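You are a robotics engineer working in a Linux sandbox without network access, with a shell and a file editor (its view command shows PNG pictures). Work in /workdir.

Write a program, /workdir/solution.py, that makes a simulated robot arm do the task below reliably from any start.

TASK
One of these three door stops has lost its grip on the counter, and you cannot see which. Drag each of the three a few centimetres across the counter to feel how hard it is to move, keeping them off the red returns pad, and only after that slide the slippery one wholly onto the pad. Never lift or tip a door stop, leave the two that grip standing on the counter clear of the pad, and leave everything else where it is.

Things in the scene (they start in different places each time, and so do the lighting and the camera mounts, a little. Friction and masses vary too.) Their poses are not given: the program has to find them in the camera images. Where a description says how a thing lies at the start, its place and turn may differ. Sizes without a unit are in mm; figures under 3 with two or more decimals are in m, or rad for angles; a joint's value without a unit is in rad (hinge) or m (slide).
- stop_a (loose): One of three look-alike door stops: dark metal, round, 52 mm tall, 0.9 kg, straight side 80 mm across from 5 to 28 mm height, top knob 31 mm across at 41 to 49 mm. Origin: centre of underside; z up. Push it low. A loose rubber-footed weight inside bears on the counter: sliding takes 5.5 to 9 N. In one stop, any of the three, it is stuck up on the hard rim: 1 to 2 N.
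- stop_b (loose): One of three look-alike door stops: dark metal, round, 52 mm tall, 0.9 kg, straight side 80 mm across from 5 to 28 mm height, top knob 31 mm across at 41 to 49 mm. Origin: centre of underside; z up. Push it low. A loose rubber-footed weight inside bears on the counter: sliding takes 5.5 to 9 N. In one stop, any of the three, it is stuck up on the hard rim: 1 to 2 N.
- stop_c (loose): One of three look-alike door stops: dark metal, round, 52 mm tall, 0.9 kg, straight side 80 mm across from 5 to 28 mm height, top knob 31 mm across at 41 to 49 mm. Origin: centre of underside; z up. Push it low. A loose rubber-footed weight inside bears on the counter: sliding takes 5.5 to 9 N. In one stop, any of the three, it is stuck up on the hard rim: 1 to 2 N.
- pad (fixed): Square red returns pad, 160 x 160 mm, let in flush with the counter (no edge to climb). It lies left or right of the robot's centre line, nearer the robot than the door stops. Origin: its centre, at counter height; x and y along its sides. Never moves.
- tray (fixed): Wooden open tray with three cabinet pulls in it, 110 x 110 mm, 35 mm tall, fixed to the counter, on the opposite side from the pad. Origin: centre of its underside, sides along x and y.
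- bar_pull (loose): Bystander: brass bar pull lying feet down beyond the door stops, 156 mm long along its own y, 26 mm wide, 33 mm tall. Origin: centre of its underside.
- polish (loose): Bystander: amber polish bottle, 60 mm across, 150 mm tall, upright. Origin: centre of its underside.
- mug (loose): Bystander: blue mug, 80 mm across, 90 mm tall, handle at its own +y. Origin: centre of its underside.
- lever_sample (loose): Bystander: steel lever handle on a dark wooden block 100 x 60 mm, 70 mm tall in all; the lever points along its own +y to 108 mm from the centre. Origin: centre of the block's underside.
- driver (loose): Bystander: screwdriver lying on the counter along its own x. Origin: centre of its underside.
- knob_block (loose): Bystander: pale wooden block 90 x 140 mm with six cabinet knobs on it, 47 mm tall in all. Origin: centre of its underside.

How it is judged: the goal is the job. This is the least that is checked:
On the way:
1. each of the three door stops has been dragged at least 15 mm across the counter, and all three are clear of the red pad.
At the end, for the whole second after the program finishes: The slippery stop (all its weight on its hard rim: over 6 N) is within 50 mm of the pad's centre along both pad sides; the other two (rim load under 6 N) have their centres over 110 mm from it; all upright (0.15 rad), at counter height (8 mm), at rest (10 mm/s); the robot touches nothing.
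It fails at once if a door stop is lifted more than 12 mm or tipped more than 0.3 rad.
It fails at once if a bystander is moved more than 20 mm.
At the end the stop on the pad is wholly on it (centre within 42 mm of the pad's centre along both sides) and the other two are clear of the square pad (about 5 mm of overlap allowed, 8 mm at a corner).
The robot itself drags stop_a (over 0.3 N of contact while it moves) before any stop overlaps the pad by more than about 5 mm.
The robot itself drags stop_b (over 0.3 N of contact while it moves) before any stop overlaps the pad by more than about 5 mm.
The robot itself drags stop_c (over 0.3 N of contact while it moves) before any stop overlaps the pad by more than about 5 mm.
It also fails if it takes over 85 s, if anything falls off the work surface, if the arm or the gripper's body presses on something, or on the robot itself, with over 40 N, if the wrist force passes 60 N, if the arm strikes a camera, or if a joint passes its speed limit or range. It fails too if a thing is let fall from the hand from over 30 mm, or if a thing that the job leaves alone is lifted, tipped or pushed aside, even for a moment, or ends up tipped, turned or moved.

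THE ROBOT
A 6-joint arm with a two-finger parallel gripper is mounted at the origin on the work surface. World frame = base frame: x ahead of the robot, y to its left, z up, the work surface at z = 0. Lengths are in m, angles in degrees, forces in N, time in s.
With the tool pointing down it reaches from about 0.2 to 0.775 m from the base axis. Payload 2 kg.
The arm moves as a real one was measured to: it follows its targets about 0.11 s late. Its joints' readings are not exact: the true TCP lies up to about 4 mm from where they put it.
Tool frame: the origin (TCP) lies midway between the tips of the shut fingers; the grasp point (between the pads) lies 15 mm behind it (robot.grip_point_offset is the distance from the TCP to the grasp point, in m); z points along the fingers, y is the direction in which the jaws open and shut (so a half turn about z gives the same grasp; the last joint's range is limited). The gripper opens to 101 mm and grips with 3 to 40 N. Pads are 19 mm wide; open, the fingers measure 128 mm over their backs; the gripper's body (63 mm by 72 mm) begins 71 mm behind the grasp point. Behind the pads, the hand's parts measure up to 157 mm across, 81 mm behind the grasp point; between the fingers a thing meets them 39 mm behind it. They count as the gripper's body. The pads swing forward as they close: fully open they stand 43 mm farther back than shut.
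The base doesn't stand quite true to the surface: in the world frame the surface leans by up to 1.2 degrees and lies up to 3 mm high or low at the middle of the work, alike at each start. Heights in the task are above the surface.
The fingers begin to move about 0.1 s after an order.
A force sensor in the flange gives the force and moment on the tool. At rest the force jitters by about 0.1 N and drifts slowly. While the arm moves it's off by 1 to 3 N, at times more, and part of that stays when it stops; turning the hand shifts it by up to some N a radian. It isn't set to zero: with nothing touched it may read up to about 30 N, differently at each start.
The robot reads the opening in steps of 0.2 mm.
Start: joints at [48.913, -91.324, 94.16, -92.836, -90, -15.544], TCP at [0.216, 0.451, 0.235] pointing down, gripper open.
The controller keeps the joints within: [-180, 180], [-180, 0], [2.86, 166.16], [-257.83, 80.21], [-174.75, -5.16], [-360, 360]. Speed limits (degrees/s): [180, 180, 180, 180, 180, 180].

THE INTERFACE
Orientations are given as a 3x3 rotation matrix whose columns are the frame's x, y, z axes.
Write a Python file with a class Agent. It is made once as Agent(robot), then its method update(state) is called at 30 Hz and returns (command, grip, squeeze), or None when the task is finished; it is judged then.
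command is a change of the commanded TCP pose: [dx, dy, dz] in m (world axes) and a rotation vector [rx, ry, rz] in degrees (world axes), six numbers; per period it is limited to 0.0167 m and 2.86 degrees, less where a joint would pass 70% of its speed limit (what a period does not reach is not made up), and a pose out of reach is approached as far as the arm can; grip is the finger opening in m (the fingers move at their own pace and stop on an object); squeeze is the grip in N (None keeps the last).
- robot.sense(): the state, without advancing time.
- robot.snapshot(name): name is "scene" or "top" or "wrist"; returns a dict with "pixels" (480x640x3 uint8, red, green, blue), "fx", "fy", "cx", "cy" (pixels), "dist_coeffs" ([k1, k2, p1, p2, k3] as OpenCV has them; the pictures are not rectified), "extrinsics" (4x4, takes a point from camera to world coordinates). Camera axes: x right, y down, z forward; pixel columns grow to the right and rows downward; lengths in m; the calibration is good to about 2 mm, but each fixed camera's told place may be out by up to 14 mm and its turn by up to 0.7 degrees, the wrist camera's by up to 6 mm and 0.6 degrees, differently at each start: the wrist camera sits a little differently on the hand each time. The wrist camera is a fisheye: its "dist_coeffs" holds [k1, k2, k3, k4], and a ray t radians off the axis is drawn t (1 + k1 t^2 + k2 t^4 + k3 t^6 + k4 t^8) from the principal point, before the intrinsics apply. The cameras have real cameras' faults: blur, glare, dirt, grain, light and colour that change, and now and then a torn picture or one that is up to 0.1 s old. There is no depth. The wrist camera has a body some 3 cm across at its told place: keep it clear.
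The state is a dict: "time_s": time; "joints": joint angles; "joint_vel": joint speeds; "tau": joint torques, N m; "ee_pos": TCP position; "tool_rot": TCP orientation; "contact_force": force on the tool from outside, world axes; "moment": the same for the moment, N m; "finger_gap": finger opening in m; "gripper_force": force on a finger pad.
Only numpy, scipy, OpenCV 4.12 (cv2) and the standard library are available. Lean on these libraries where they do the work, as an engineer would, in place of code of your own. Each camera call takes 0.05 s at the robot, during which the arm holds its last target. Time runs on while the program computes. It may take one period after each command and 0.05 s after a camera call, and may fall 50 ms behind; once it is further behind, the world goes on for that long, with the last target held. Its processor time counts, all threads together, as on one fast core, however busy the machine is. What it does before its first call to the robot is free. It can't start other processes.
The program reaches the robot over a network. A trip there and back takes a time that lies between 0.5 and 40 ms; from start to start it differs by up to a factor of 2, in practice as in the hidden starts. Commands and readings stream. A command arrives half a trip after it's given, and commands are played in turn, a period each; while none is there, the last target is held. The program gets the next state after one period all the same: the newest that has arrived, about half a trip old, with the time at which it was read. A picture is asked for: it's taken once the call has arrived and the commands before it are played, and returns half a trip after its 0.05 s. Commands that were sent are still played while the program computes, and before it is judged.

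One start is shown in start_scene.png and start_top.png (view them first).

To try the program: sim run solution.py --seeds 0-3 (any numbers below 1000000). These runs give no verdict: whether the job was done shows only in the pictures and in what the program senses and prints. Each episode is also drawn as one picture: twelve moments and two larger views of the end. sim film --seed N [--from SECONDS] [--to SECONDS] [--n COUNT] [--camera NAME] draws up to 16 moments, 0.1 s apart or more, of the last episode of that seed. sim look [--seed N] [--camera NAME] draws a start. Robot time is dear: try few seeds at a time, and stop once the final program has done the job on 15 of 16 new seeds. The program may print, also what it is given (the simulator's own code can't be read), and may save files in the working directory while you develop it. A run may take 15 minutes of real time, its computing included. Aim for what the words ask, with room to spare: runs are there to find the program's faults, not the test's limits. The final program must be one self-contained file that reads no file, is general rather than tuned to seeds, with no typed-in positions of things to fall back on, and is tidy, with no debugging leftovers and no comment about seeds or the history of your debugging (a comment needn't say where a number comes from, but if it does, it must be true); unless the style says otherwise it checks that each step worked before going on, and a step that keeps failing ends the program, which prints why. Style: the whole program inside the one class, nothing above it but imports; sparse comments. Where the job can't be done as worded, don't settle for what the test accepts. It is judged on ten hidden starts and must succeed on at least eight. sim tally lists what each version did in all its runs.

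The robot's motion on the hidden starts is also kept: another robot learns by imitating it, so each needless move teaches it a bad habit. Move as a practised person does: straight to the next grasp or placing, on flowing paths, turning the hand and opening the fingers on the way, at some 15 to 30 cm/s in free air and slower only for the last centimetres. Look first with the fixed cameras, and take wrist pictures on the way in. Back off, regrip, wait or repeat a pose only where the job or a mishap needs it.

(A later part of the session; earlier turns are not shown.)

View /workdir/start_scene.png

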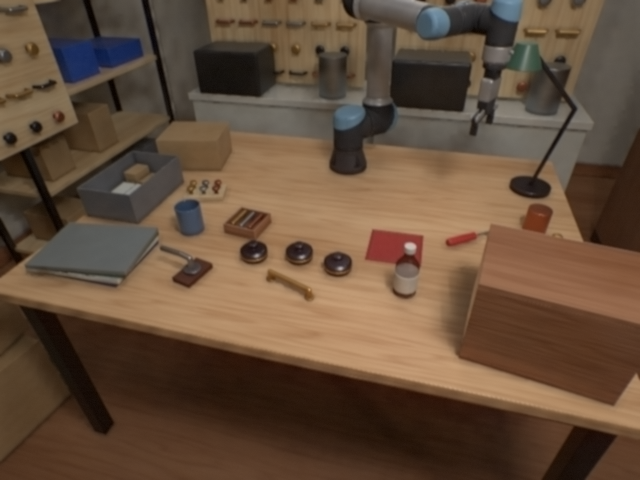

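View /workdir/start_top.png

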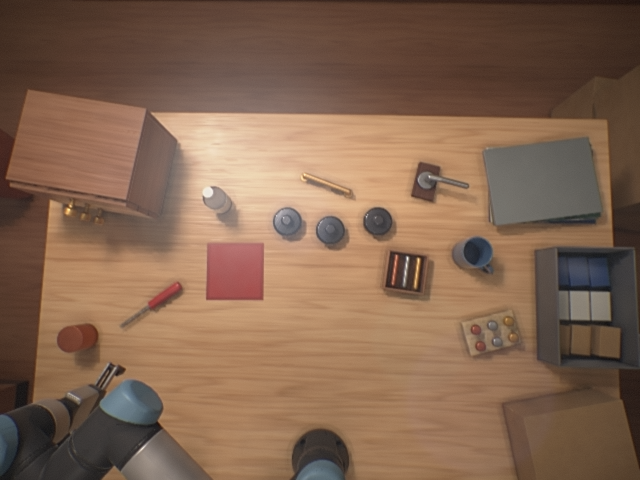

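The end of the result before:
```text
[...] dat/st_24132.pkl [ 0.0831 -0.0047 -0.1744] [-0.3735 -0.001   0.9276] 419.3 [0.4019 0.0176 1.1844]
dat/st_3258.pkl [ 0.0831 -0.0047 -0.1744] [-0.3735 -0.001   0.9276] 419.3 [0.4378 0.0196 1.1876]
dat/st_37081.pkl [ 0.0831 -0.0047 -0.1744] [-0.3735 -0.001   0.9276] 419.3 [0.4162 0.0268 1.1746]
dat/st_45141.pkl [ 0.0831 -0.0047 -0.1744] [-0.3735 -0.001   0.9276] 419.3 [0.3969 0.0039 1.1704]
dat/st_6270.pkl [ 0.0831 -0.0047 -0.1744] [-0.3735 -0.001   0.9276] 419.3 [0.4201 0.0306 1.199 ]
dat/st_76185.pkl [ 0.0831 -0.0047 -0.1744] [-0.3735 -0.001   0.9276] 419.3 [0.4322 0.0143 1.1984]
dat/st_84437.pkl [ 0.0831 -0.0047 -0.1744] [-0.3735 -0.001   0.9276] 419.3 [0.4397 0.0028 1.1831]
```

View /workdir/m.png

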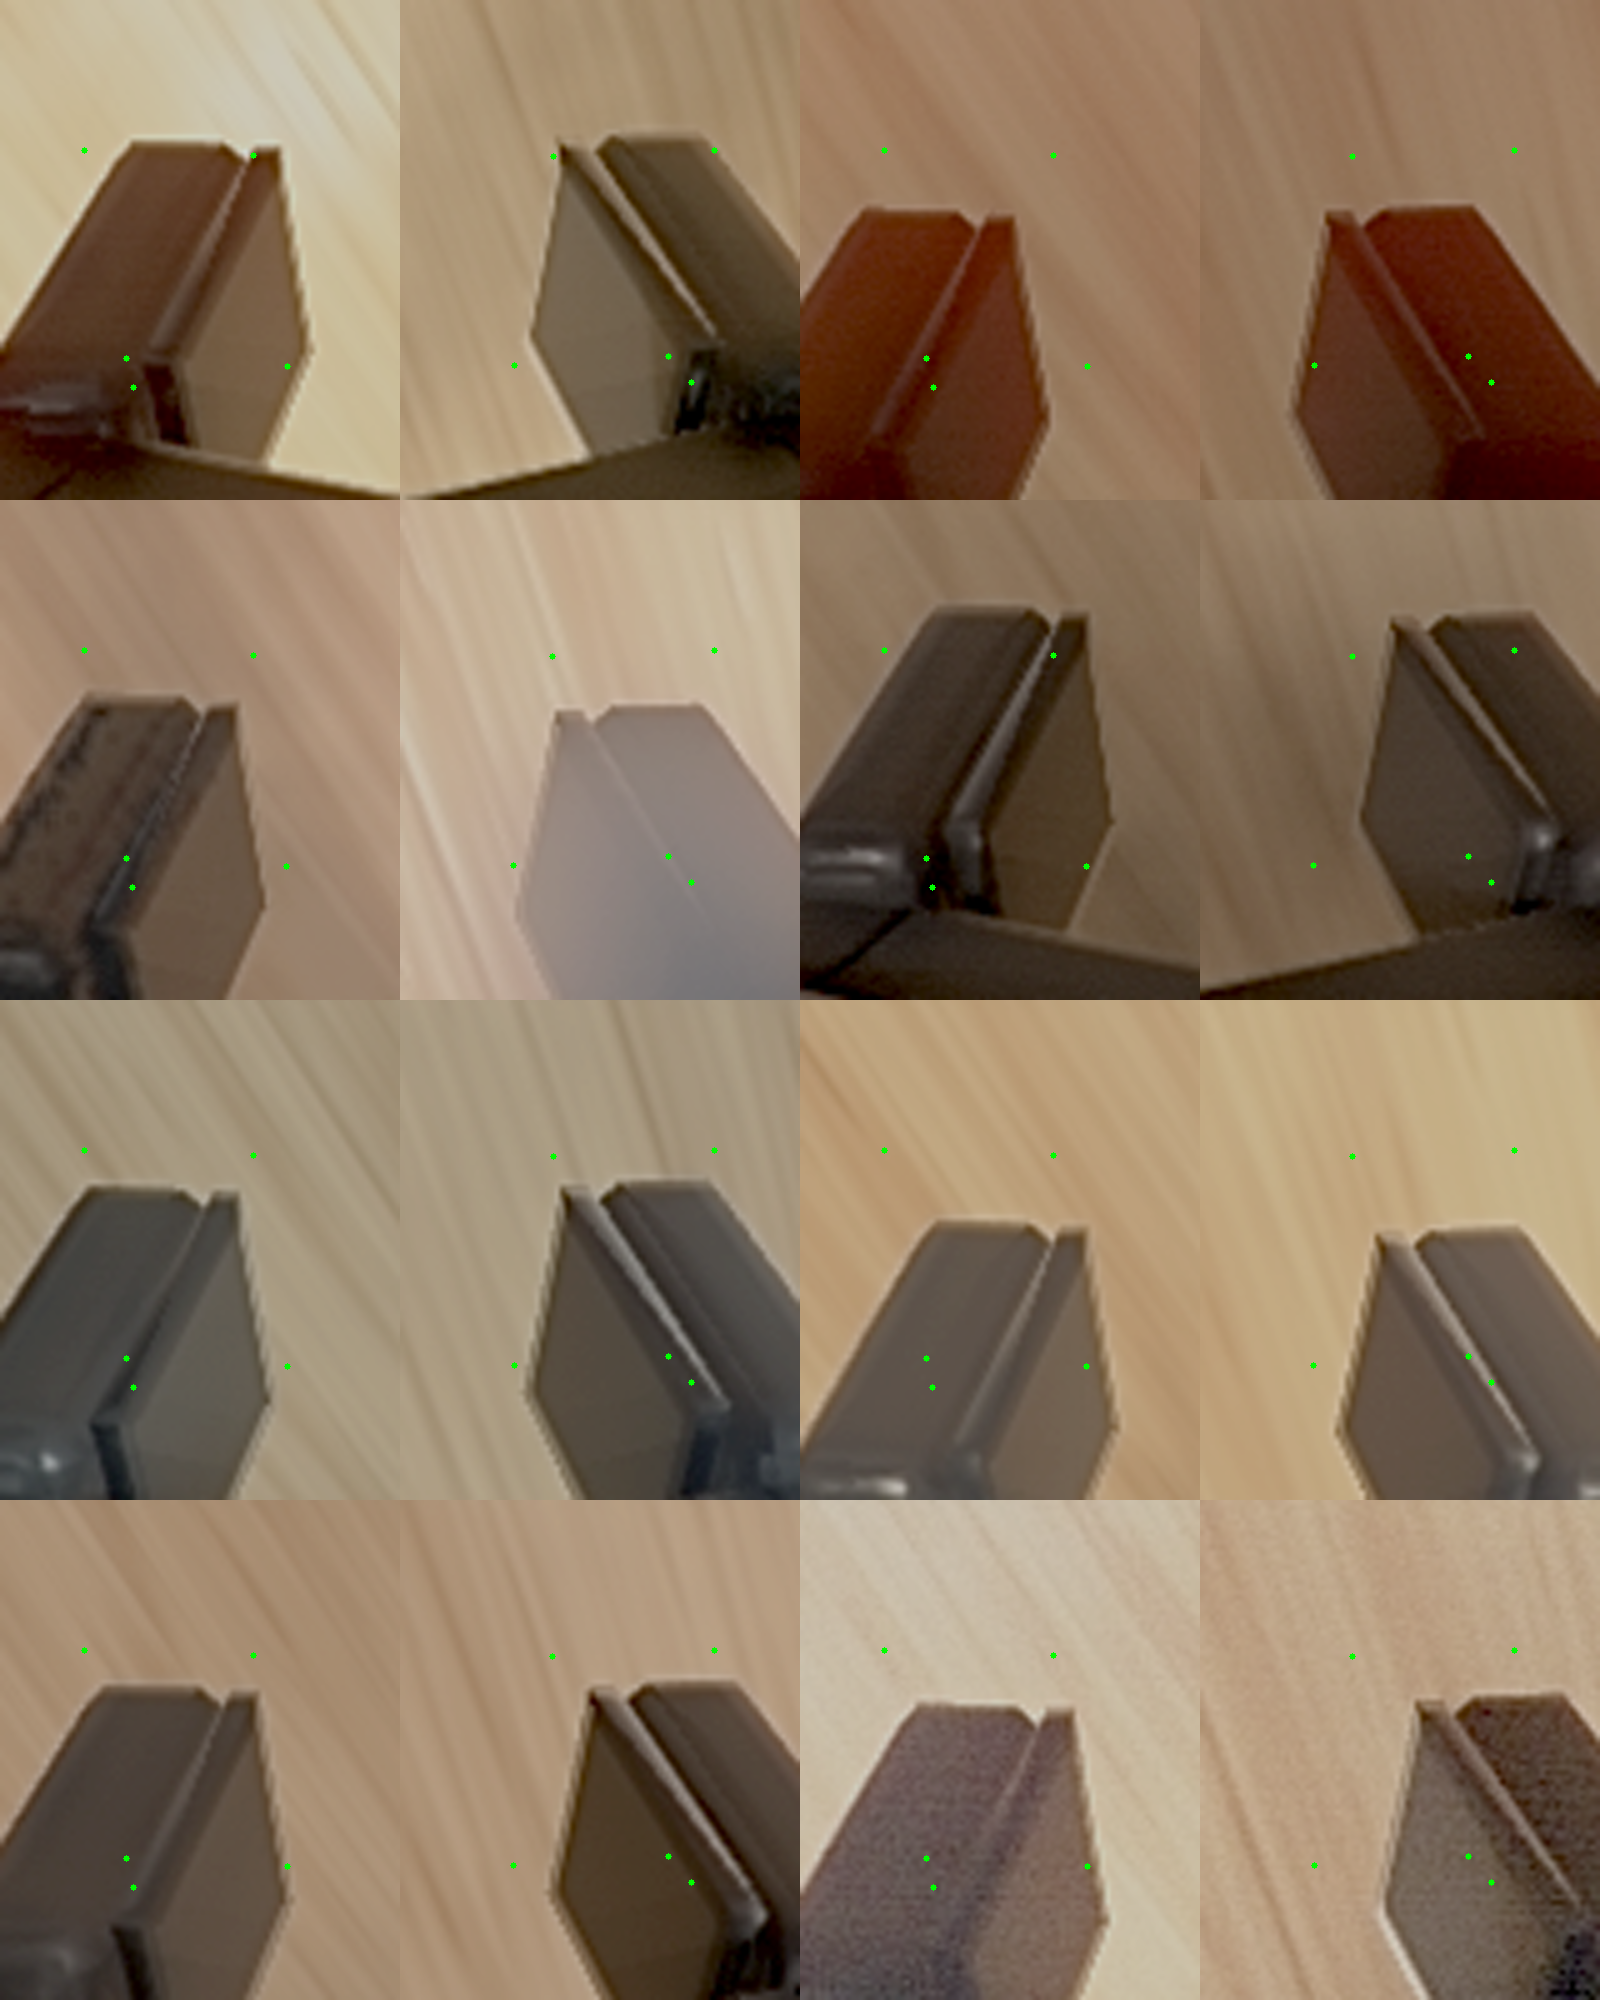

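```bash
cd /workdir; cat > solution.py <<'E'
import cv2
import numpy as np
from scipy import ndimage, optimize, sparse
from scipy.sparse.csgraph import dijkstra
from scipy.spatial.transform import Rotation


class Agent:
    """Grips each door stop low, drags it to feel its friction, then slides the slippery one onto the pad.

    A pose is (x, y, z, yaw) of the TCP with the tool pointing down, in m and degrees.
    """

    RATE = 30
    RADIUS, SIDE_LOW, SIDE_HIGH = 0.040, 0.005, 0.028
    PAD_HALF = 0.080
    OPEN, CLOSED = 0.101, 0.072
    FIRM, LIGHT = 15.0, 5.0
    # TCP heights. On a stop the fingertips stand some 21 mm above the TCP, fully open 43 mm.
    GRIP_Z, HOP_Z, HIGH_Z = -0.010, 0.045, 0.140
    TURN_RATE = 70.0
    CELL, ORIGIN, SIZE = 0.002, np.array([0.2, -0.6]), (340, 600)
    # Plan view of the hand and its load as discs: tool x, tool y, radius, meets only tall things, weight.
    PARTS = ((0, 0, 0.040, False, 1), (0, 0.053, 0.013, False, 1), (0, -0.053, 0.013, False, 1),
             (0, 0.062, 0.020, True, 0.5), (0, -0.062, 0.020, True, 0.5), (0.083, 0, 0.018, True, 0.3))

    def __init__(self, robot):
        self.robot = robot
        self.grid = self.ORIGIN + self.CELL * np.stack(np.indices(self.SIZE), -1)
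        self.gap, self.squeeze = self.OPEN, self.FIRM
        self.shift = np.zeros(2)
        self.map_errors = {}
        self.tare = np.zeros(3)
        self.pose = None
        self.steps = self.job()

    def update(self, state):
        self.state = state
        if self.pose is None:
            rot = np.asarray(state["tool_rot"])
            self.pose = np.r_[state["ee_pos"], np.degrees(np.arctan2(rot[1, 0], rot[0, 0]))]
        try:
            target = next(self.steps)
        except StopIteration:
            return None
        except RuntimeError as reason:
            print("Stopped:", reason)
            return None
        step = target - self.pose
        step /= max(1, np.linalg.norm(step[:3]) / 0.015, abs(step[3]) / 2.7)
        self.pose = self.pose + step
        return np.r_[step[:3], 0, 0, step[3]], self.gap, self.squeeze

    # The job

    def job(self):
        self.survey()
        self.calibrate_wrist()
        pull, held = {}, None
        for i, yaw, drag in self.plan_probes():
            yield from self.take(i, yaw, held)
            pull[i], held = (yield from self.probe(i, drag)), i
        for retries_left in (2, 1, 0):
            slippery, second, _ = sorted(pull, key=pull.get)
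            if pull[slippery] < 3.8 and pull[second] > max(3.5, pull[slippery] + 2):
                break
            if not retries_left:
                raise RuntimeError("the drags do not single out one slippery stop")
            for i in (second, slippery):
                _, yaw, drag = self.plan_probe(i, self.stops, self.pose[3], 0)
                yield from self.take(i, yaw, held)
                pull[i], held = (yield from self.probe(i, drag)), i
        if self.pad_distance(self.stops).min() < self.RADIUS:
            raise RuntimeError("a stop is not clear of the pad after the drags")
        if held != slippery:
            self.gap = self.OPEN
            yield self.pose
        route = self.plan_slide(slippery, held == slippery)
        if held != slippery:
            yield from self.take(slippery, route[0, 2], held)
        yield from self.slide(slippery, route[1:])
        yield from self.leave(slippery)

    def take(self, i, yaw, held):
        """Lets go of the stop in the hand, if any, and grips stop i low on its side."""
        for _ in range(3):
            yield from self.release()
            yield from self.approach(i, yaw, held is None)
            self.gap, self.squeeze, held = self.CLOSED, self.FIRM, i
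            free, gaps = [], []
            for _ in range(self.RATE):
                yield self.pose
                gaps.append(self.state["finger_gap"])
                if gaps[-1] > 0.089:
                    free.append(self.state["contact_force"])
                elif len(gaps) > 3 and np.ptp(gaps[-3:]) < 0.0003:
                    break
            if free and abs(gaps[-1] - 2 * self.RADIUS) < 0.003:
                self.tare = np.mean(free[-5:], axis=0)
                self.stops[i] = self.state["ee_pos"][:2]
                return
        raise RuntimeError(f"cannot get a grip on stop {i}")

    def approach(self, i, yaw, first):
        """Swings over stop i and comes down around it, steering by wrist pictures on the way."""
        aim = self.stops[i].copy()
        if first:
            way, speeds, blend = [[*aim, self.HIGH_Z, yaw]], [0.28], 0.6
        else:
            line = np.linspace(self.pose[[0, 1, 3]], [*aim, yaw], 15)
            free = min(self.clearances(line, [])[k].min() for k, part in enumerate(self.PARTS) if part[3])
            z = self.HOP_Z if free > 0 else self.HIGH_Z
            way, speeds, blend = [[*self.pose[:2], z, self.pose[3]], [*aim, z, yaw]], [0.18, 0.22], 0.45
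        way += [[*aim, self.GRIP_Z + 0.02, yaw], [*aim, self.GRIP_Z, yaw]]
        path = self.glide(way, speeds + [0.16, 0.08], blend)
        away = np.linalg.norm(path[:, :2] - aim, axis=1)
        next_look = np.argmax(np.maximum.accumulate(away[::-1])[::-1] < (0.02 if first else 0.001))
        offset, wanted, k, looks, sure = np.zeros(2), np.zeros(2), 0, 0, False
        while k < len(path) or not sure or np.linalg.norm(wanted - offset) > 0.0005:
            if not sure and k >= next_look:
                if looks == 8:
                    raise RuntimeError(f"cannot make out stop {i} with the wrist camera")
                seen, looks, next_look = self.locate(aim + wanted), looks + 1, k + 9
                if seen is not None:
                    sure = (i in self.map_errors or bool(self.map_errors)) and \
                        np.linalg.norm(seen[:2] - aim - wanted) < 0.005
                    wanted = seen[:2] - aim
                    self.register(i, seen[:2])
                elif not self.map_errors:
                    next_look = k
                    yield self.pose
                    continue
            offset = offset + 0.25 * (wanted - offset)
            yield path[min(k, len(path) - 1)] + np.r_[offset, 0, 0]
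            k += 1

    def probe(self, i, drag):
        """Drags the held stop and returns the force that this takes."""
        start, length = self.stops[i].copy(), np.linalg.norm(drag)
        path = self.glide([self.pose + np.r_[drag, 0, 0]], [0.05], 0.25)
        pulls = []
        for pose in np.vstack([path, path[[-1] * 3]]):
            yield pose
            force = self.check_load(i, 25)
            if 0.006 < np.linalg.norm(self.state["ee_pos"][:2] - start) < length - 0.003:
                pulls.append(-force[:2] @ drag / length)
        self.stops[i] = self.pose[:2]
        if len(pulls) < 5:
            raise RuntimeError(f"stop {i} was not dragged far enough")
        print(f"stop {i} slides at {np.median(pulls):.1f} N")
        return np.median(pulls)

    def slide(self, i, route):
        self.squeeze = self.LIGHT
        way = np.insert(route, 2, self.pose[2], axis=1)
        for pose in self.glide(way, [0.15] * len(way), 0.6):
            yield pose
            self.check_load(i, 15)
        self.stops[i] = self.pose[:2]

    def leave(self, i):
        """Lets go, rises, and checks that the stop stands wholly on the pad."""
        yield from self.release()
        yield from self.glide([[*self.pose[:2], self.HOP_Z + 0.02, self.pose[3]]], [0.16], 0.35)
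        for _ in range(4):
            seen = self.locate(self.stops[i])
            if seen is not None and self.pad_distance(seen[:2]) < -self.RADIUS:
                print(f"Done: stop {i} stands {-1000 * (self.pad_distance(seen[:2]) + self.RADIUS):.0f} mm "
                      "inside the pad's edge")
                return
            yield self.pose
        raise RuntimeError("cannot confirm that the stop stands wholly on the pad")

    def release(self):
        self.gap = self.OPEN
        for _ in range(self.RATE):
            if self.state["finger_gap"] > 0.084:
                return
            yield self.pose
        raise RuntimeError("the fingers do not open")

    def check_load(self, i, limit):
        force = self.state["contact_force"] - self.tare
        if np.linalg.norm(force[:2]) > limit:
            raise RuntimeError(f"stop {i} is blocked")
        if abs(self.state["finger_gap"] - 2 * self.RADIUS) > 0.005:
            raise RuntimeError(f"stop {i} slipped out of the fingers")
        return force

    def glide(self, way, speeds, blend):
        """One pose per period from here through the waypoints, with starts, stops and corners rounded."""
        way = np.vstack([self.pose, way])
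        legs = np.diff(way, axis=0)
        lasts = np.maximum(np.linalg.norm(legs[:, :3], axis=1) / speeds, np.abs(legs[:, 3]) / self.TURN_RATE)
        times = np.r_[0, np.cumsum(lasts + 1e-6)]
        window = np.hanning(round(blend * self.RATE) + 2)[1:-1]
        ticks = np.arange(2 - len(window), times[-1] * self.RATE + len(window)) / self.RATE
        return np.column_stack([np.convolve(np.interp(ticks, times, axis), window / window.sum(), "valid")
                                for axis in way.T])

    # Planning

    def pad_distance(self, points):
        return self.square_distance(points - self.shift - self.pad_centre, self.pad_turn, self.PAD_HALF)

    def clearances(self, poses, others):
        """Free room around each of PARTS at poses (x, y, yaw), with other stops standing at `others`."""
        cos, sin = np.cos(np.radians(poses[..., 2])), np.sin(np.radians(poses[..., 2]))
        rooms = []
        for dx, dy, radius, tall, _ in self.PARTS:
            x, y = poses[..., 0] + dx * cos + dy * sin, poses[..., 1] + dx * sin - dy * cos
            corner = self.ORIGIN + self.shift
            cells = [(x - corner[0]) / self.CELL, (y - corner[1]) / self.CELL]
            room = ndimage.map_coordinates(self.room[tall], cells, order=0, mode="nearest")
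            for other in () if tall else others:
                room = np.minimum(room, np.hypot(x - other[0], y - other[1]) - self.RADIUS)
            rooms.append(room - radius)
        return np.array(rooms)

    def risk(self, poses, others):
        rooms = np.maximum(self.clearances(poses, others), -0.03)
        return np.tensordot([part[4] for part in self.PARTS], np.exp(-rooms / 0.006), 1)

    def plan_probes(self):
        """The order of the drags, with a yaw and a drag vector for each."""
        row = np.argsort(self.stops[:, 1])
        plans = []
        for order in (row, row[::-1]):
            stops, yaw, plan = self.stops.copy(), self.pose[3], []
            total = np.linalg.norm(stops[order[0]] - self.pose[:2])
            for n, i in enumerate(order):
                cost, yaw, drag = self.plan_probe(i, stops, yaw, order[n + 1:], 0.5 if n == 0 else 1)
                stops[i] += drag
                total += cost
                plan.append((i, yaw, drag))
            plans.append((total, plan))
        return min(plans, key=lambda entry: entry[0])[1]

    def plan_probe(self, i, stops, yaw_now, later=(), haste=1):
        yaws = yaw_now + np.arange(-180, 180, 10)
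        yaws = yaws[np.abs(yaws - 45) < 200]
        turns = np.abs(yaws[:, None] - yaws) / 500
        ahead = np.zeros(len(yaws))
        for j in later[::-1]:
            poses = np.column_stack([np.tile(stops[j], (len(yaws), 1)), yaws])
            ahead = (turns + ahead + self.risk(poses, np.delete(stops, j, 0))).min(1)
        angles = np.radians(np.arange(0, 360, 15))
        drags = np.vstack([length * np.c_[np.cos(angles), np.sin(angles)] for length in (0.032, 0.048)])
        track = stops[i] + np.linspace(0, 1, 4)[:, None, None] * drags
        poses = np.stack(np.broadcast_arrays(track[..., :1], track[..., 1:], yaws), -1)
        others = np.delete(stops, i, 0)
        risk = self.risk(poses, others)
        off_pad = self.pad_distance(track) - self.RADIUS
        crowding = np.exp(-self.clearances(poses[-1, :, 0], others)[0] / 0.03)
        way = (3 * np.exp(-off_pad[-1] / 0.006) + 300 * np.maximum(0, min(off_pad[0, 0], 0.01) - off_pad.min(0))
               + 0.2 * crowding + 6 * np.linalg.norm(drags, axis=1) + 1.5 * drags[:, 0])
        cost = risk[0] + risk[1:].mean(0) + way[:, None] + haste * np.abs(yaws - yaw_now) / 500 + ahead
        d, y = np.unravel_index(cost.argmin(), cost.shape)
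        return cost.min(), yaws[y], drags[d]

    def plan_slide(self, i, holding):
        """Waypoints (x, y, yaw) that take stop i around everything to the middle of the pad."""
        step, start, goal = 0.01, self.stops[i], self.pad_centre + self.shift
        others = np.delete(self.stops, i, 0)
        low = np.floor((np.minimum(start, goal) - start - [0.10, 0.08]) / step).astype(int)
        high = np.ceil((np.maximum(start, goal) - start + [0.04, 0.08]) / step).astype(int)
        axes = [start[k] + step * np.arange(low[k], high[k] + 1) for k in (0, 1)]
        yaws = self.pose[3] + np.arange(-135, 136, 15)
        nodes = np.stack(np.meshgrid(*axes, yaws, indexing="ij"), -1)
        toll = 1 + 6 * self.risk(nodes, others)
        index = np.arange(toll.size).reshape(toll.shape)
        edges = []
        for move in ((1, 0, 0), (0, 1, 0), (1, 1, 0), (1, -1, 0), (0, 0, 1)):
            a = tuple(slice(max(0, -m), n - max(0, m)) for m, n in zip(move, toll.shape))
            b = tuple(slice(max(0, m), n - max(0, -m)) for m, n in zip(move, toll.shape))
            edges.append((step * np.linalg.norm(move) * (toll[a] + toll[b]) / 2, index[a], index[b]))
        inside = -self.pad_distance(nodes[..., :2]) - self.RADIUS
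        ends = inside > 0.006
        end_cost = 2 * np.linalg.norm(nodes[..., :2] - goal, axis=-1) + np.exp(-inside.clip(0) / 0.005) + 0.1 * toll
        edges.append((end_cost[ends], index[ends], np.full(ends.sum(), toll.size)))
        weight, a, b = (np.concatenate([part.ravel() for part in parts]) for parts in zip(*edges))
        graph = sparse.csr_matrix((weight, (a, b)), shape=(toll.size + 1,) * 2)
        to_go, onward = dijkstra(graph, directed=False, indices=toll.size, return_predecessors=True)
        starts, turn = index[-low[0], -low[1]], np.abs(yaws - self.pose[3])
        choice = turn if holding else to_go[starts] + turn / 3000 + 0.05 * toll.ravel()[starts]
        chain = [starts[choice.argmin()]]
        while onward[chain[-1]] != toll.size:
            chain.append(onward[chain[-1]])
        return self.straighten(nodes.reshape(-1, 3)[chain], to_go[chain], others)

    def straighten(self, chain, to_go, others):
        """Replaces runs of lattice steps by straight legs wherever those cost no more."""
        kept = [0]
        while kept[-1] < len(chain) - 1:
            k = kept[-1]
            legs = chain[k + 1:] - chain[k]
            poses = chain[k] + np.linspace(0, 1, 40)[:, None, None] * legs
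            lengths = np.hypot(np.linalg.norm(legs[:, :2], axis=1), legs[:, 2] / 1500)
            good = lengths * (1 + 6 * self.risk(poses, others).mean(0)) <= to_go[k] - to_go[k + 1:]
            kept.append(k + 1 + np.flatnonzero(good).max(initial=0))
        if self.clearances(chain[len(chain) // 4:], others)[:3].min() < -0.004:
            raise RuntimeError("there is no free way onto the pad")
        return chain[kept]

    # The overhead camera

    def survey(self):
        """Maps the stops, the pad and the clutter, as seen at the height of the stops' shoulders."""
        problem = None
        for _ in range(3):
            shots = [self.robot.snapshot("top") for _ in range(3)]
            a, b, c = (shot["pixels"] for shot in shots)
            shot = dict(shots[0], pixels=np.maximum(np.minimum(a, b), np.minimum(np.maximum(a, b), c)))
            view = self.plan_view(shot, self.SIDE_HIGH, self.ORIGIN, self.SIZE)
            eye = np.asarray(shot["extrinsics"])[:3, 3]
            scale = 1 - self.SIDE_HIGH / eye[2]
            stops = self.find_stops(view)
            match, centre, self.pad_turn = self.find_pad(view, self.PAD_HALF * scale)
            if len(stops) < 3 or match < 0.45:
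                problem = "three door stops" if len(stops) < 3 else "the pad"
                continue
            self.mapped, self.stops = np.array(stops), np.array(stops)
            self.pad_centre = eye[:2] + (centre - eye[:2]) / scale
            from_pad = self.square_distance(self.grid - centre, self.pad_turn, self.PAD_HALF * scale)
            self.room = [self.distance(mask) - self.distance(1 - mask) for mask in self.find_clutter(view, from_pad)]
            return
        raise RuntimeError(f"cannot find {problem} in the top picture")

    def find_stops(self, view):
        ahead = np.abs(self.grid[0, :, 1]) < 0.32
        view, grid = view[:, ahead], self.grid[:, ahead]
        score, found = self.roundness(view), []
        while len(found) < 5 and score.max() > 0.5:
            centre = grid.reshape(-1, 2)[score.argmax()]
            away = np.hypot(*(grid - centre).T).T
            score[away < 0.07] = 0
            red, _, blue = np.median(view[away < 0.035], axis=0)
            found.append((centre, (blue - red) / (blue + red + 1)))
        # The mug is as round as a stop, but bluer.
        usual = np.median([blueness for _, blueness in found[:3]] or [0])
        return [centre for centre, blueness in found if len(found) == 3 or blueness < usual + 0.12][:3]

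    def find_pad(self, view, half):
        small = cv2.resize(view, None, fx=0.5, fy=0.5, interpolation=cv2.INTER_AREA)
        red = np.log(small + 12) @ np.float32([1, -1.6, 0.6])
        red -= np.median(red)
        red = np.clip(2 * red / max(0.1, np.percentile(cv2.blur(red, (20, 20)), 99.8)) - 0.5, 0, 1)
        offsets = 2 * self.CELL * np.stack(np.mgrid[-33:34, -33:34], -1)

        def fit(degrees):
            edge = self.square_distance(offsets, np.radians(degrees), half)
            kernel = np.clip(-edge / 0.004, -1, 1) * np.where(edge > -0.016, 1, 0.3) * (edge < 0.014)
            score = cv2.filter2D(red, -1, np.float32(kernel / kernel[kernel > 0].sum()))
            return score.max(), degrees, np.unravel_index(score.argmax(), score.shape)

        rough = max(map(fit, range(-45, 45, 9)))[1]
        match, degrees, cell = max(map(fit, range(rough - 4, rough + 5, 2)))
        return match, self.ORIGIN + self.CELL * (2 * np.array(cell) + 0.5), np.radians(degrees)

    def find_clutter(self, view, from_pad):
        """Masks of all things other than stops, and of those among them that may be tall."""
        smooth = cv2.GaussianBlur(np.log(view + 50), (0, 0), 1.4)
        slope = np.dstack(np.gradient(smooth, axis=(0, 1)))
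        detail = slope - cv2.blur(slope, (21, 21))
        contrast = np.zeros(self.SIZE, np.float32)
        # Edges are weighed against the grain of the wood or the pad, and against plain shadow.
        for region, shade in ((from_pad > 0.009, 0.005), (from_pad < -0.016, 0.003)):
            floor = 0.002 ** 2 * np.eye(6) + shade ** 2 * np.kron(np.eye(2), np.ones((3, 3)))
            sample, white = detail[region][::1 + region.sum() // 8000], np.eye(6)
            for _ in range(3):
                size = np.linalg.norm(sample @ white, axis=1)
                calm = sample[size <= np.percentile(size, 60)]
                white = np.float32(np.linalg.cholesky(np.linalg.inv(calm.T @ calm / len(calm) + floor)))
            contrast[region] = np.minimum(*(np.linalg.norm(g[region] @ white, axis=1) for g in (slope, detail)))
        from_stop = np.min([np.hypot(*(self.grid - stop).T).T for stop in self.mapped], axis=0)
        edges = (contrast > 6.5) & (from_stop > 0.047)
        # An edge that stays close to a stop is that stop's shadow.
        labels, count = ndimage.label(edges & (from_stop > 0.078), np.ones((3, 3)))
        real = np.bincount(labels[contrast > 9], minlength=count + 1) >= 12
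        real[0] = False
        mask = np.uint8(edges & (self.distance(real[labels]) < np.where(from_stop > 0.078, 0.001, 0.02)))
        mask = cv2.morphologyEx(mask, cv2.MORPH_CLOSE, cv2.getStructuringElement(cv2.MORPH_ELLIPSE, (19, 19)))
        tall = np.zeros_like(mask)
        for outline in cv2.findContours(mask, cv2.RETR_EXTERNAL, cv2.CHAIN_APPROX_SIMPLE)[0]:
            width, length = self.CELL * np.sort(cv2.minAreaRect(outline)[1])
            cv2.drawContours(mask, [outline], 0, 1, -1)
            if width > 0.025 and not (width < 0.065 and length > 0.14):
                cv2.drawContours(tall, [outline], 0, 1, -1)
        mask = np.uint8(ndimage.binary_erosion(mask) & (from_stop > 0.044))
        return mask, tall & mask

    def register(self, i, seen):
        """Takes in a wrist sighting of stop i and moves the overhead map to agree with it."""
        if np.linalg.norm(self.stops[i] - self.mapped[i] - self.map_errors.get(i, self.shift)) < 0.01:
            self.map_errors[i] = seen - self.mapped[i]
            self.shift = np.mean(list(self.map_errors.values()), axis=0)
        self.stops[i] = seen
        for j in set(range(3)) - set(self.map_errors):
            self.stops[j] = self.mapped[j] + self.shift

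    # The wrist camera

    def calibrate_wrist(self):
        """Finds how far the camera sits from its told place, from the outlines of the open fingertips."""
        tool = np.asarray(self.state["tool_rot"])
        half = self.state["finger_gap"] / 2
        corners = np.array([[-0.009, half, -0.053], [-0.009, half, -0.043], [0.009, half, -0.043],
                            [0.0098, half + 0.012, -0.043], [0.0098, half + 0.012, -0.063]])
        outline = np.vstack([np.linspace(a, b, 14)[2:-2] for a, b in zip(corners, corners[1:])])
        tips = [self.state["ee_pos"] + (outline * [1, side, 1]) @ tool.T for side in (1, -1)]
        for _ in range(4):
            shot = self.robot.snapshot("wrist")
            shade = cv2.GaussianBlur(np.log(shot["pixels"][..., 0] + np.float32(20)), (0, 0), 1.2)
            slope = [cv2.Sobel(shade, -1, 1, 0) / 8, cv2.Sobel(shade, -1, 0, 1) / 8]
            found = []
            for tip in tips:
                pixels = self.project(shot, tip)
                along = np.gradient(pixels.reshape(4, -1, 2), axis=1).reshape(-1, 2)
                normals = along[:, ::-1] * [1, -1] / np.linalg.norm(along, axis=1, keepdims=True)
                normals *= -np.sign(normals[25, 1])
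                score = 0
                for pixel, normal in zip(pixels, normals):
                    rise = sum(n * cv2.getRectSubPix(s, (61, 61), tuple(pixel)) for n, s in zip(normal, slope))
                    score = score + rise / (np.abs(rise) + 0.04) / len(pixels)
                row, col = np.unravel_index(score.argmax(), score.shape)
                peak = ndimage.center_of_mass((score - score.max() + 0.05).clip(0) * (
                    np.hypot(*(np.indices(score.shape) - [[[row]], [[col]]])) < 3))
                found.append(pixels.mean(0) + peak[::-1] - 30)
            fit = optimize.least_squares(
                lambda d: np.ravel([self.project(shot, tip - tool @ d).mean(0) for tip in tips]) - np.ravel(found),
                np.zeros(3), x_scale=0.001)
            if np.linalg.norm(fit.x) < 0.011 and np.abs(fit.fun).max() < 2.5:
                self.mount_error = fit.x
                return
        raise RuntimeError("cannot see the fingertips in the wrist picture")

    def locate(self, guess):
        """Position (x, y, z) of the stop near `guess` in a new wrist picture, or None."""
        shot = self.robot.snapshot("wrist")
        camera = np.array(shot["extrinsics"], float)
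        camera[:3, 3] += np.asarray(self.state["tool_rot"]) @ self.mount_error
        return self.fit_stop(dict(shot, extrinsics=camera), guess)

    def fit_stop(self, shot, guess):
        eye = shot["extrinsics"][:3, 3]
        score = self.roundness(self.plan_view(shot, self.SIDE_HIGH, guess - 0.09, (91, 91)))[22:-22, 22:-22]
        cell = np.array(np.unravel_index(score.argmax(), score.shape))
        place = np.r_[guess - 0.046 + self.CELL * cell, 0]
        shade = np.log(cv2.GaussianBlur(shot["pixels"][..., 0], (0, 0), 1) + np.float32(12))
        angles = np.linspace(0, 2 * np.pi, 60, endpoint=False)
        out = np.c_[np.cos(angles), np.sin(angles), 0 * angles]
        for reach in (0.012, 0.006):
            rim = place + self.RADIUS * out
            rim[:, 2] += np.where(np.sum(out * (eye - rim), axis=1) > 0, self.SIDE_LOW, self.SIDE_HIGH)
            steps = np.arange(-reach, reach, 0.0004)
            pixels = self.project(shot, rim[:, None] + steps[:, None] * out[:, None]).reshape(len(out), -1, 2)
            profile = cv2.remap(shade, np.float32(pixels), None, cv2.INTER_LINEAR, borderMode=cv2.BORDER_REPLICATE)
            # Opening the profile wipes out the thin bright band on the stop's side.
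            rise = ndimage.gaussian_filter1d(ndimage.grey_opening(profile, (1, 9)), 1.5, order=1)
            miss = steps[rise.argmax(1)]
            model = np.c_[out[:, :2], np.sum(out * (rim - eye), axis=1) / (eye[2] - rim[:, 2])]
            change, weight = np.zeros(3), np.ones(len(out))
            for spread in (0.004, 0.002, 0.001, 0.001, 0.0007, 0.0007):
                change = np.linalg.lstsq(model * weight[:, None], miss * weight, rcond=None)[0]
                weight = 1 / (1 + ((model @ change - miss) / spread) ** 2)
            place = place + change
        good = np.mean(np.abs(model @ change - miss) < 0.0012)
        return place if good > 0.6 and abs(place[2]) < 0.03 else None

    # Picture geometry

    def plan_view(self, shot, z, origin, size):
        """The picture laid out on the plane at height z; rows run along x and columns along y."""
        plane = np.array([[0, self.CELL, origin[0]], [self.CELL, 0, origin[1]], [0, 0, z], [0, 0, 1]])
        to_camera = (np.linalg.inv(shot["extrinsics"]) @ plane)[:3]
        lens = cv2.fisheye if len(shot["dist_coeffs"]) == 4 else cv2
        maps = lens.initUndistortRectifyMap(*self.intrinsics(shot), np.linalg.inv(to_camera), np.eye(3),
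                                            size[::-1], cv2.CV_32FC1)
        return np.float32(cv2.remap(shot["pixels"], *maps, cv2.INTER_LINEAR, borderMode=cv2.BORDER_REPLICATE))

    def project(self, shot, points):
        camera = np.asarray(shot["extrinsics"])
        local = (points.reshape(-1, 3) - camera[:3, 3]) @ camera[:3, :3]
        return cv2.fisheye.distortPoints((local[:, :2] / local[:, 2:])[None], *self.intrinsics(shot))[0]

    def roundness(self, view):
        """For each cell, how fully a dark disc of a stop's size is centred on it (0 to 1)."""
        gx, gy = np.gradient(cv2.GaussianBlur(np.log(view[..., 0] + 12), (0, 0), 1), self.CELL)
        score, reach = 0, self.RADIUS / self.CELL
        for angle in np.linspace(0, 2 * np.pi, 24, endpoint=False, dtype=np.float32):
            cos, sin = np.cos(angle), np.sin(angle)
            rise = np.maximum(gx * cos + gy * sin - 1.5 * np.abs(gy * cos - gx * sin), 0)
            move = np.float32([[1, 0, -reach * sin], [0, 1, -reach * cos]])
            score = score + cv2.warpAffine(rise / (rise + 12), move, rise.shape[::-1]) / 24
        return score

    def distance(self, mask):
        return self.CELL * cv2.distanceTransform(np.uint8(mask == 0), cv2.DIST_L2, 5).clip(0, 500)

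    @staticmethod
    def intrinsics(shot):
        matrix = np.array([[shot["fx"], 0, shot["cx"]], [0, shot["fy"], shot["cy"]], [0, 0, 1]])
        return matrix, np.array(shot["dist_coeffs"], float)

    @staticmethod
    def square_distance(offsets, turn, half):
        """Signed distance to the outline of a square, from points given relative to its centre."""
        x, y = offsets[..., 0], offsets[..., 1]
        a = np.abs(x * np.cos(turn) + y * np.sin(turn)) - half
        b = np.abs(y * np.cos(turn) - x * np.sin(turn)) - half
        return np.hypot(a.clip(0), b.clip(0)) + np.maximum(a, b).clip(None, 0)
E
cat > t1.py <<'E'
import pickle,glob,numpy as np,time,cv2
cv2.setNumThreads(1)
from solution import Agent
np.set_printoptions(precision=4,suppress=True,linewidth=160)
class R:
    def __init__(s,p): s.p=p; s.n=0
    def snapshot(s,n):
        s.n+=1; q=[x for x in s.p if (len(x['dist_coeffs'])==4)==(n=='wrist')]; return q[s.n%len(q)]
for f in sorted(glob.glob('dat/st_*.pkl')):
    st,p=pickle.load(open(f,'rb')); a=Agent(R(p)); a.state=st
    t=time.time(); a.survey(); t1=time.time(); a.calibrate_wrist(); m=a.mount_error; t2=time.time(); a.calibrate_wrist(); print(f,m*1e3,a.mount_error*1e3,t1-t,t2-t1)
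log,pics=pickle.load(open('dat/ex1.pkl','rb'))
a=Agent(R(pics[:3:2])); a.state=log[0]; a.survey(); a.calibrate_wrist(); print(a.mount_error,a.stops)
for k in (3,6,8):
    a.robot=R([pics[k]]); a.state=pics[k]['st']; t=time.time(); print([a.locate(s) for s in a.stops],(time.time()-t)/3)
E
OMP_NUM_THREADS=1 python3 t1.py
```

```text
dat/st_189630.pkl [-0.1204 -1.6136 -1.3571] [-0.1286 -1.6084 -1.3386] 0.13667821884155273 0.006459712982177734
dat/st_24132.pkl [2.9612 2.5893 3.5159] [2.9599 2.5874 3.5184] 0.11330914497375488 0.006121397018432617
dat/st_3258.pkl [1.9736 0.7894 4.0015] [1.9748 0.7908 4.0022] 0.12272262573242188 0.006623268127441406
dat/st_37081.pkl [-3.5105 -2.8259  0.3463] [-3.5132 -2.8238  0.3451] 0.11595988273620605 0.006532907485961914
dat/st_45141.pkl [0.6882 0.2214 3.9375] [0.6896 0.2235 3.9333] 0.11663246154785156 0.006710052490234375
dat/st_6270.pkl [ 5.3076 -2.2288  2.4441] [ 5.3071 -2.228   2.4399] 0.1209416389465332 0.006331443786621094
dat/st_76185.pkl [ 0.0227 -1.4937  4.9407] [ 0.0227 -1.4938  4.9403] 0.1091165542602539 0.006606578826904297
dat/st_84437.pkl [ 0.2705 -3.3247  6.6522] [ 0.2818 -3.3303  6.6463] 0.10565686225891113 0.0066699981689453125
[ 0.0036 -0.0033  0.0052] [[ 0.604 -0.096]
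 [ 0.59   0.026]
 [ 0.562  0.134]]
[None, array([ 0.5832,  0.0229, -0.013 ]), array([ 0.5528,  0.1336, -0.0138])] 0.0035207271575927734
[array([ 0.5999, -0.1072, -0.012 ]), array([ 0.5864,  0.0212, -0.0118]), None] 0.002864996592203776
[None, array([ 0.5901,  0.0226, -0.0105]), None] 0.002975622812906901
```

```bash
cd /workdir; cat > ex3_tail.py <<'E'

Base=Agent
class Agent(Base):
    def touch(s,x,y,gap,z0):
        s.gap=gap
        yield from s.glide([[*s.pose[:2],max(s.pose[2],.08),s.pose[3]],[x,y,.08,90],[x,y,z0,90]],[.2,.3,.15],.4)
        f=[]
        for _ in range(8):
            yield s.pose; f.append(s.state['contact_force'])
        f0=np.mean(f[3:],0); tr=[]
        while s.pose[2]>z0-.03:
            yield s.pose-[0,0,.0003,0]
            tr.append((round(s.state['ee_pos'][2]*1e3,2),round((s.state['contact_force']-f0)[2],1)))
            if tr[-1][1]>3: break
        for _ in range(4):
            yield s.pose; tr.append((round(s.state['ee_pos'][2]*1e3,2),round((s.state['contact_force']-f0)[2],1)))
        print(x,y,gap,round(s.pose[2]*1e3,2),[(float(a),float(b)) for a,b in tr[-7:]])
    def job(s):
        s.survey(); s.calibrate_wrist(); print(s.mount_error)
        for x,y,g,z in [(.35,.22,0,.012),(.33,-.15,0,.012),(.46,.05,0,.012),(.46,.05,.08,-.012),(.69,.15,0,.012)][:5]:
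            yield from s.touch(x,y,g,z)
        yield from s.glide([[*s.pose[:2],.08,90]],[.2],.3)
E
cat solution.py ex3_tail.py > ex3.py; sim run ex3.py --seeds 0,44
```

```text
seed 0: ran (22.04 s, 0.09 s of it while the program computed)
  peaks (forces smoothed over 0.04 s; joint_speed as a share of its limit): {'wrist_N': 48.06, 'joint_speed': 0.34}
  printed:
    [ 0.00362726 -0.00325822  0.00508877]
    0.35 0.22 0 -4.2 [(-2.45, 0.6), (-2.75, 1.2), (-2.93, 10.4), (-3.05, 20.2), (-3.14, 29.6), (-3.18, 34.5), (-3.19, 36.1)]
    0.33 -0.15 0 -5.7 [(-3.95, 0.1), (-4.25, 0.2), (-4.49, 10.5), (-4.62, 23.3), (-4.71, 35.8), (-4.75, 42.0), (-4.76, 44.1)]
    0.46 0.05 0 -2.7 [(-0.95, 0.5), (-1.25, 0.9), (-1.44, 9.0), (-1.55, 16.7), (-1.63, 24.7), (-1.66, 28.0), (-1.67, 29.5)]
    0.46 0.05 0.08 -22.8 [(-21.05, 0.1), (-21.35, 0.1), (-21.6, 7.3), (-21.76, 15.5), (-21.87, 22.2), (-21.93, 25.8), (-21.96, 27.0)]
    0.69 0.15 0 2.7 [(4.44, -0.0), (4.14, 0.1), (3.86, 3.7), (3.76, 6.7), (3.69, 9.5), (3.65, 10.7), (3.64, 11.1)]
seed 44: ran (21.97 s, 0.11 s of it while the program computed)
  peaks (forces smoothed over 0.04 s; joint_speed as a share of its limit): {'wrist_N': 48.07, 'joint_speed': 0.34}
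  printed:
    [0.00115226 0.00236098 0.00614112]
    0.35 0.22 0 -3.9 [(-2.23, -0.2), (-2.53, -0.0), (-2.82, 4.1), (-2.97, 12.6), (-3.07, 21.5), (-3.1, 25.6), (-3.11, 27.0)]
    0.33 -0.15 0 -5.7 [(-4.03, 0.3), (-4.33, 1.2), (-4.53, 13.3), (-4.65, 27.2), (-4.72, 38.3), (-4.75, 43.1), (-4.76, 45.0)]
    0.46 0.05 0 -2.4 [(-0.73, 0.3), (-1.03, 0.0), (-1.32, 3.2), (-1.47, 10.4), (-1.57, 17.7), (-1.6, 21.2), (-1.61, 22.0)]
    0.46 0.05 0.08 -22.8 [(-21.13, 0.2), (-21.43, 0.5), (-21.65, 9.3), (-21.79, 17.2), (-21.89, 23.0), (-21.93, 25.9), (-21.95, 27.0)]
    0.69 0.15 0 2.7 [(4.37, -0.1), (4.08, -0.4), (3.81, 3.9), (3.73, 6.7), (3.66, 9.1), (3.65, 10.6), (3.64, 10.7)]
seed 0 drawn, picture: /workdir/pics/film_11_0.png
seed 44 drawn, picture: /workdir/pics/film_11_44.png
2 run
```

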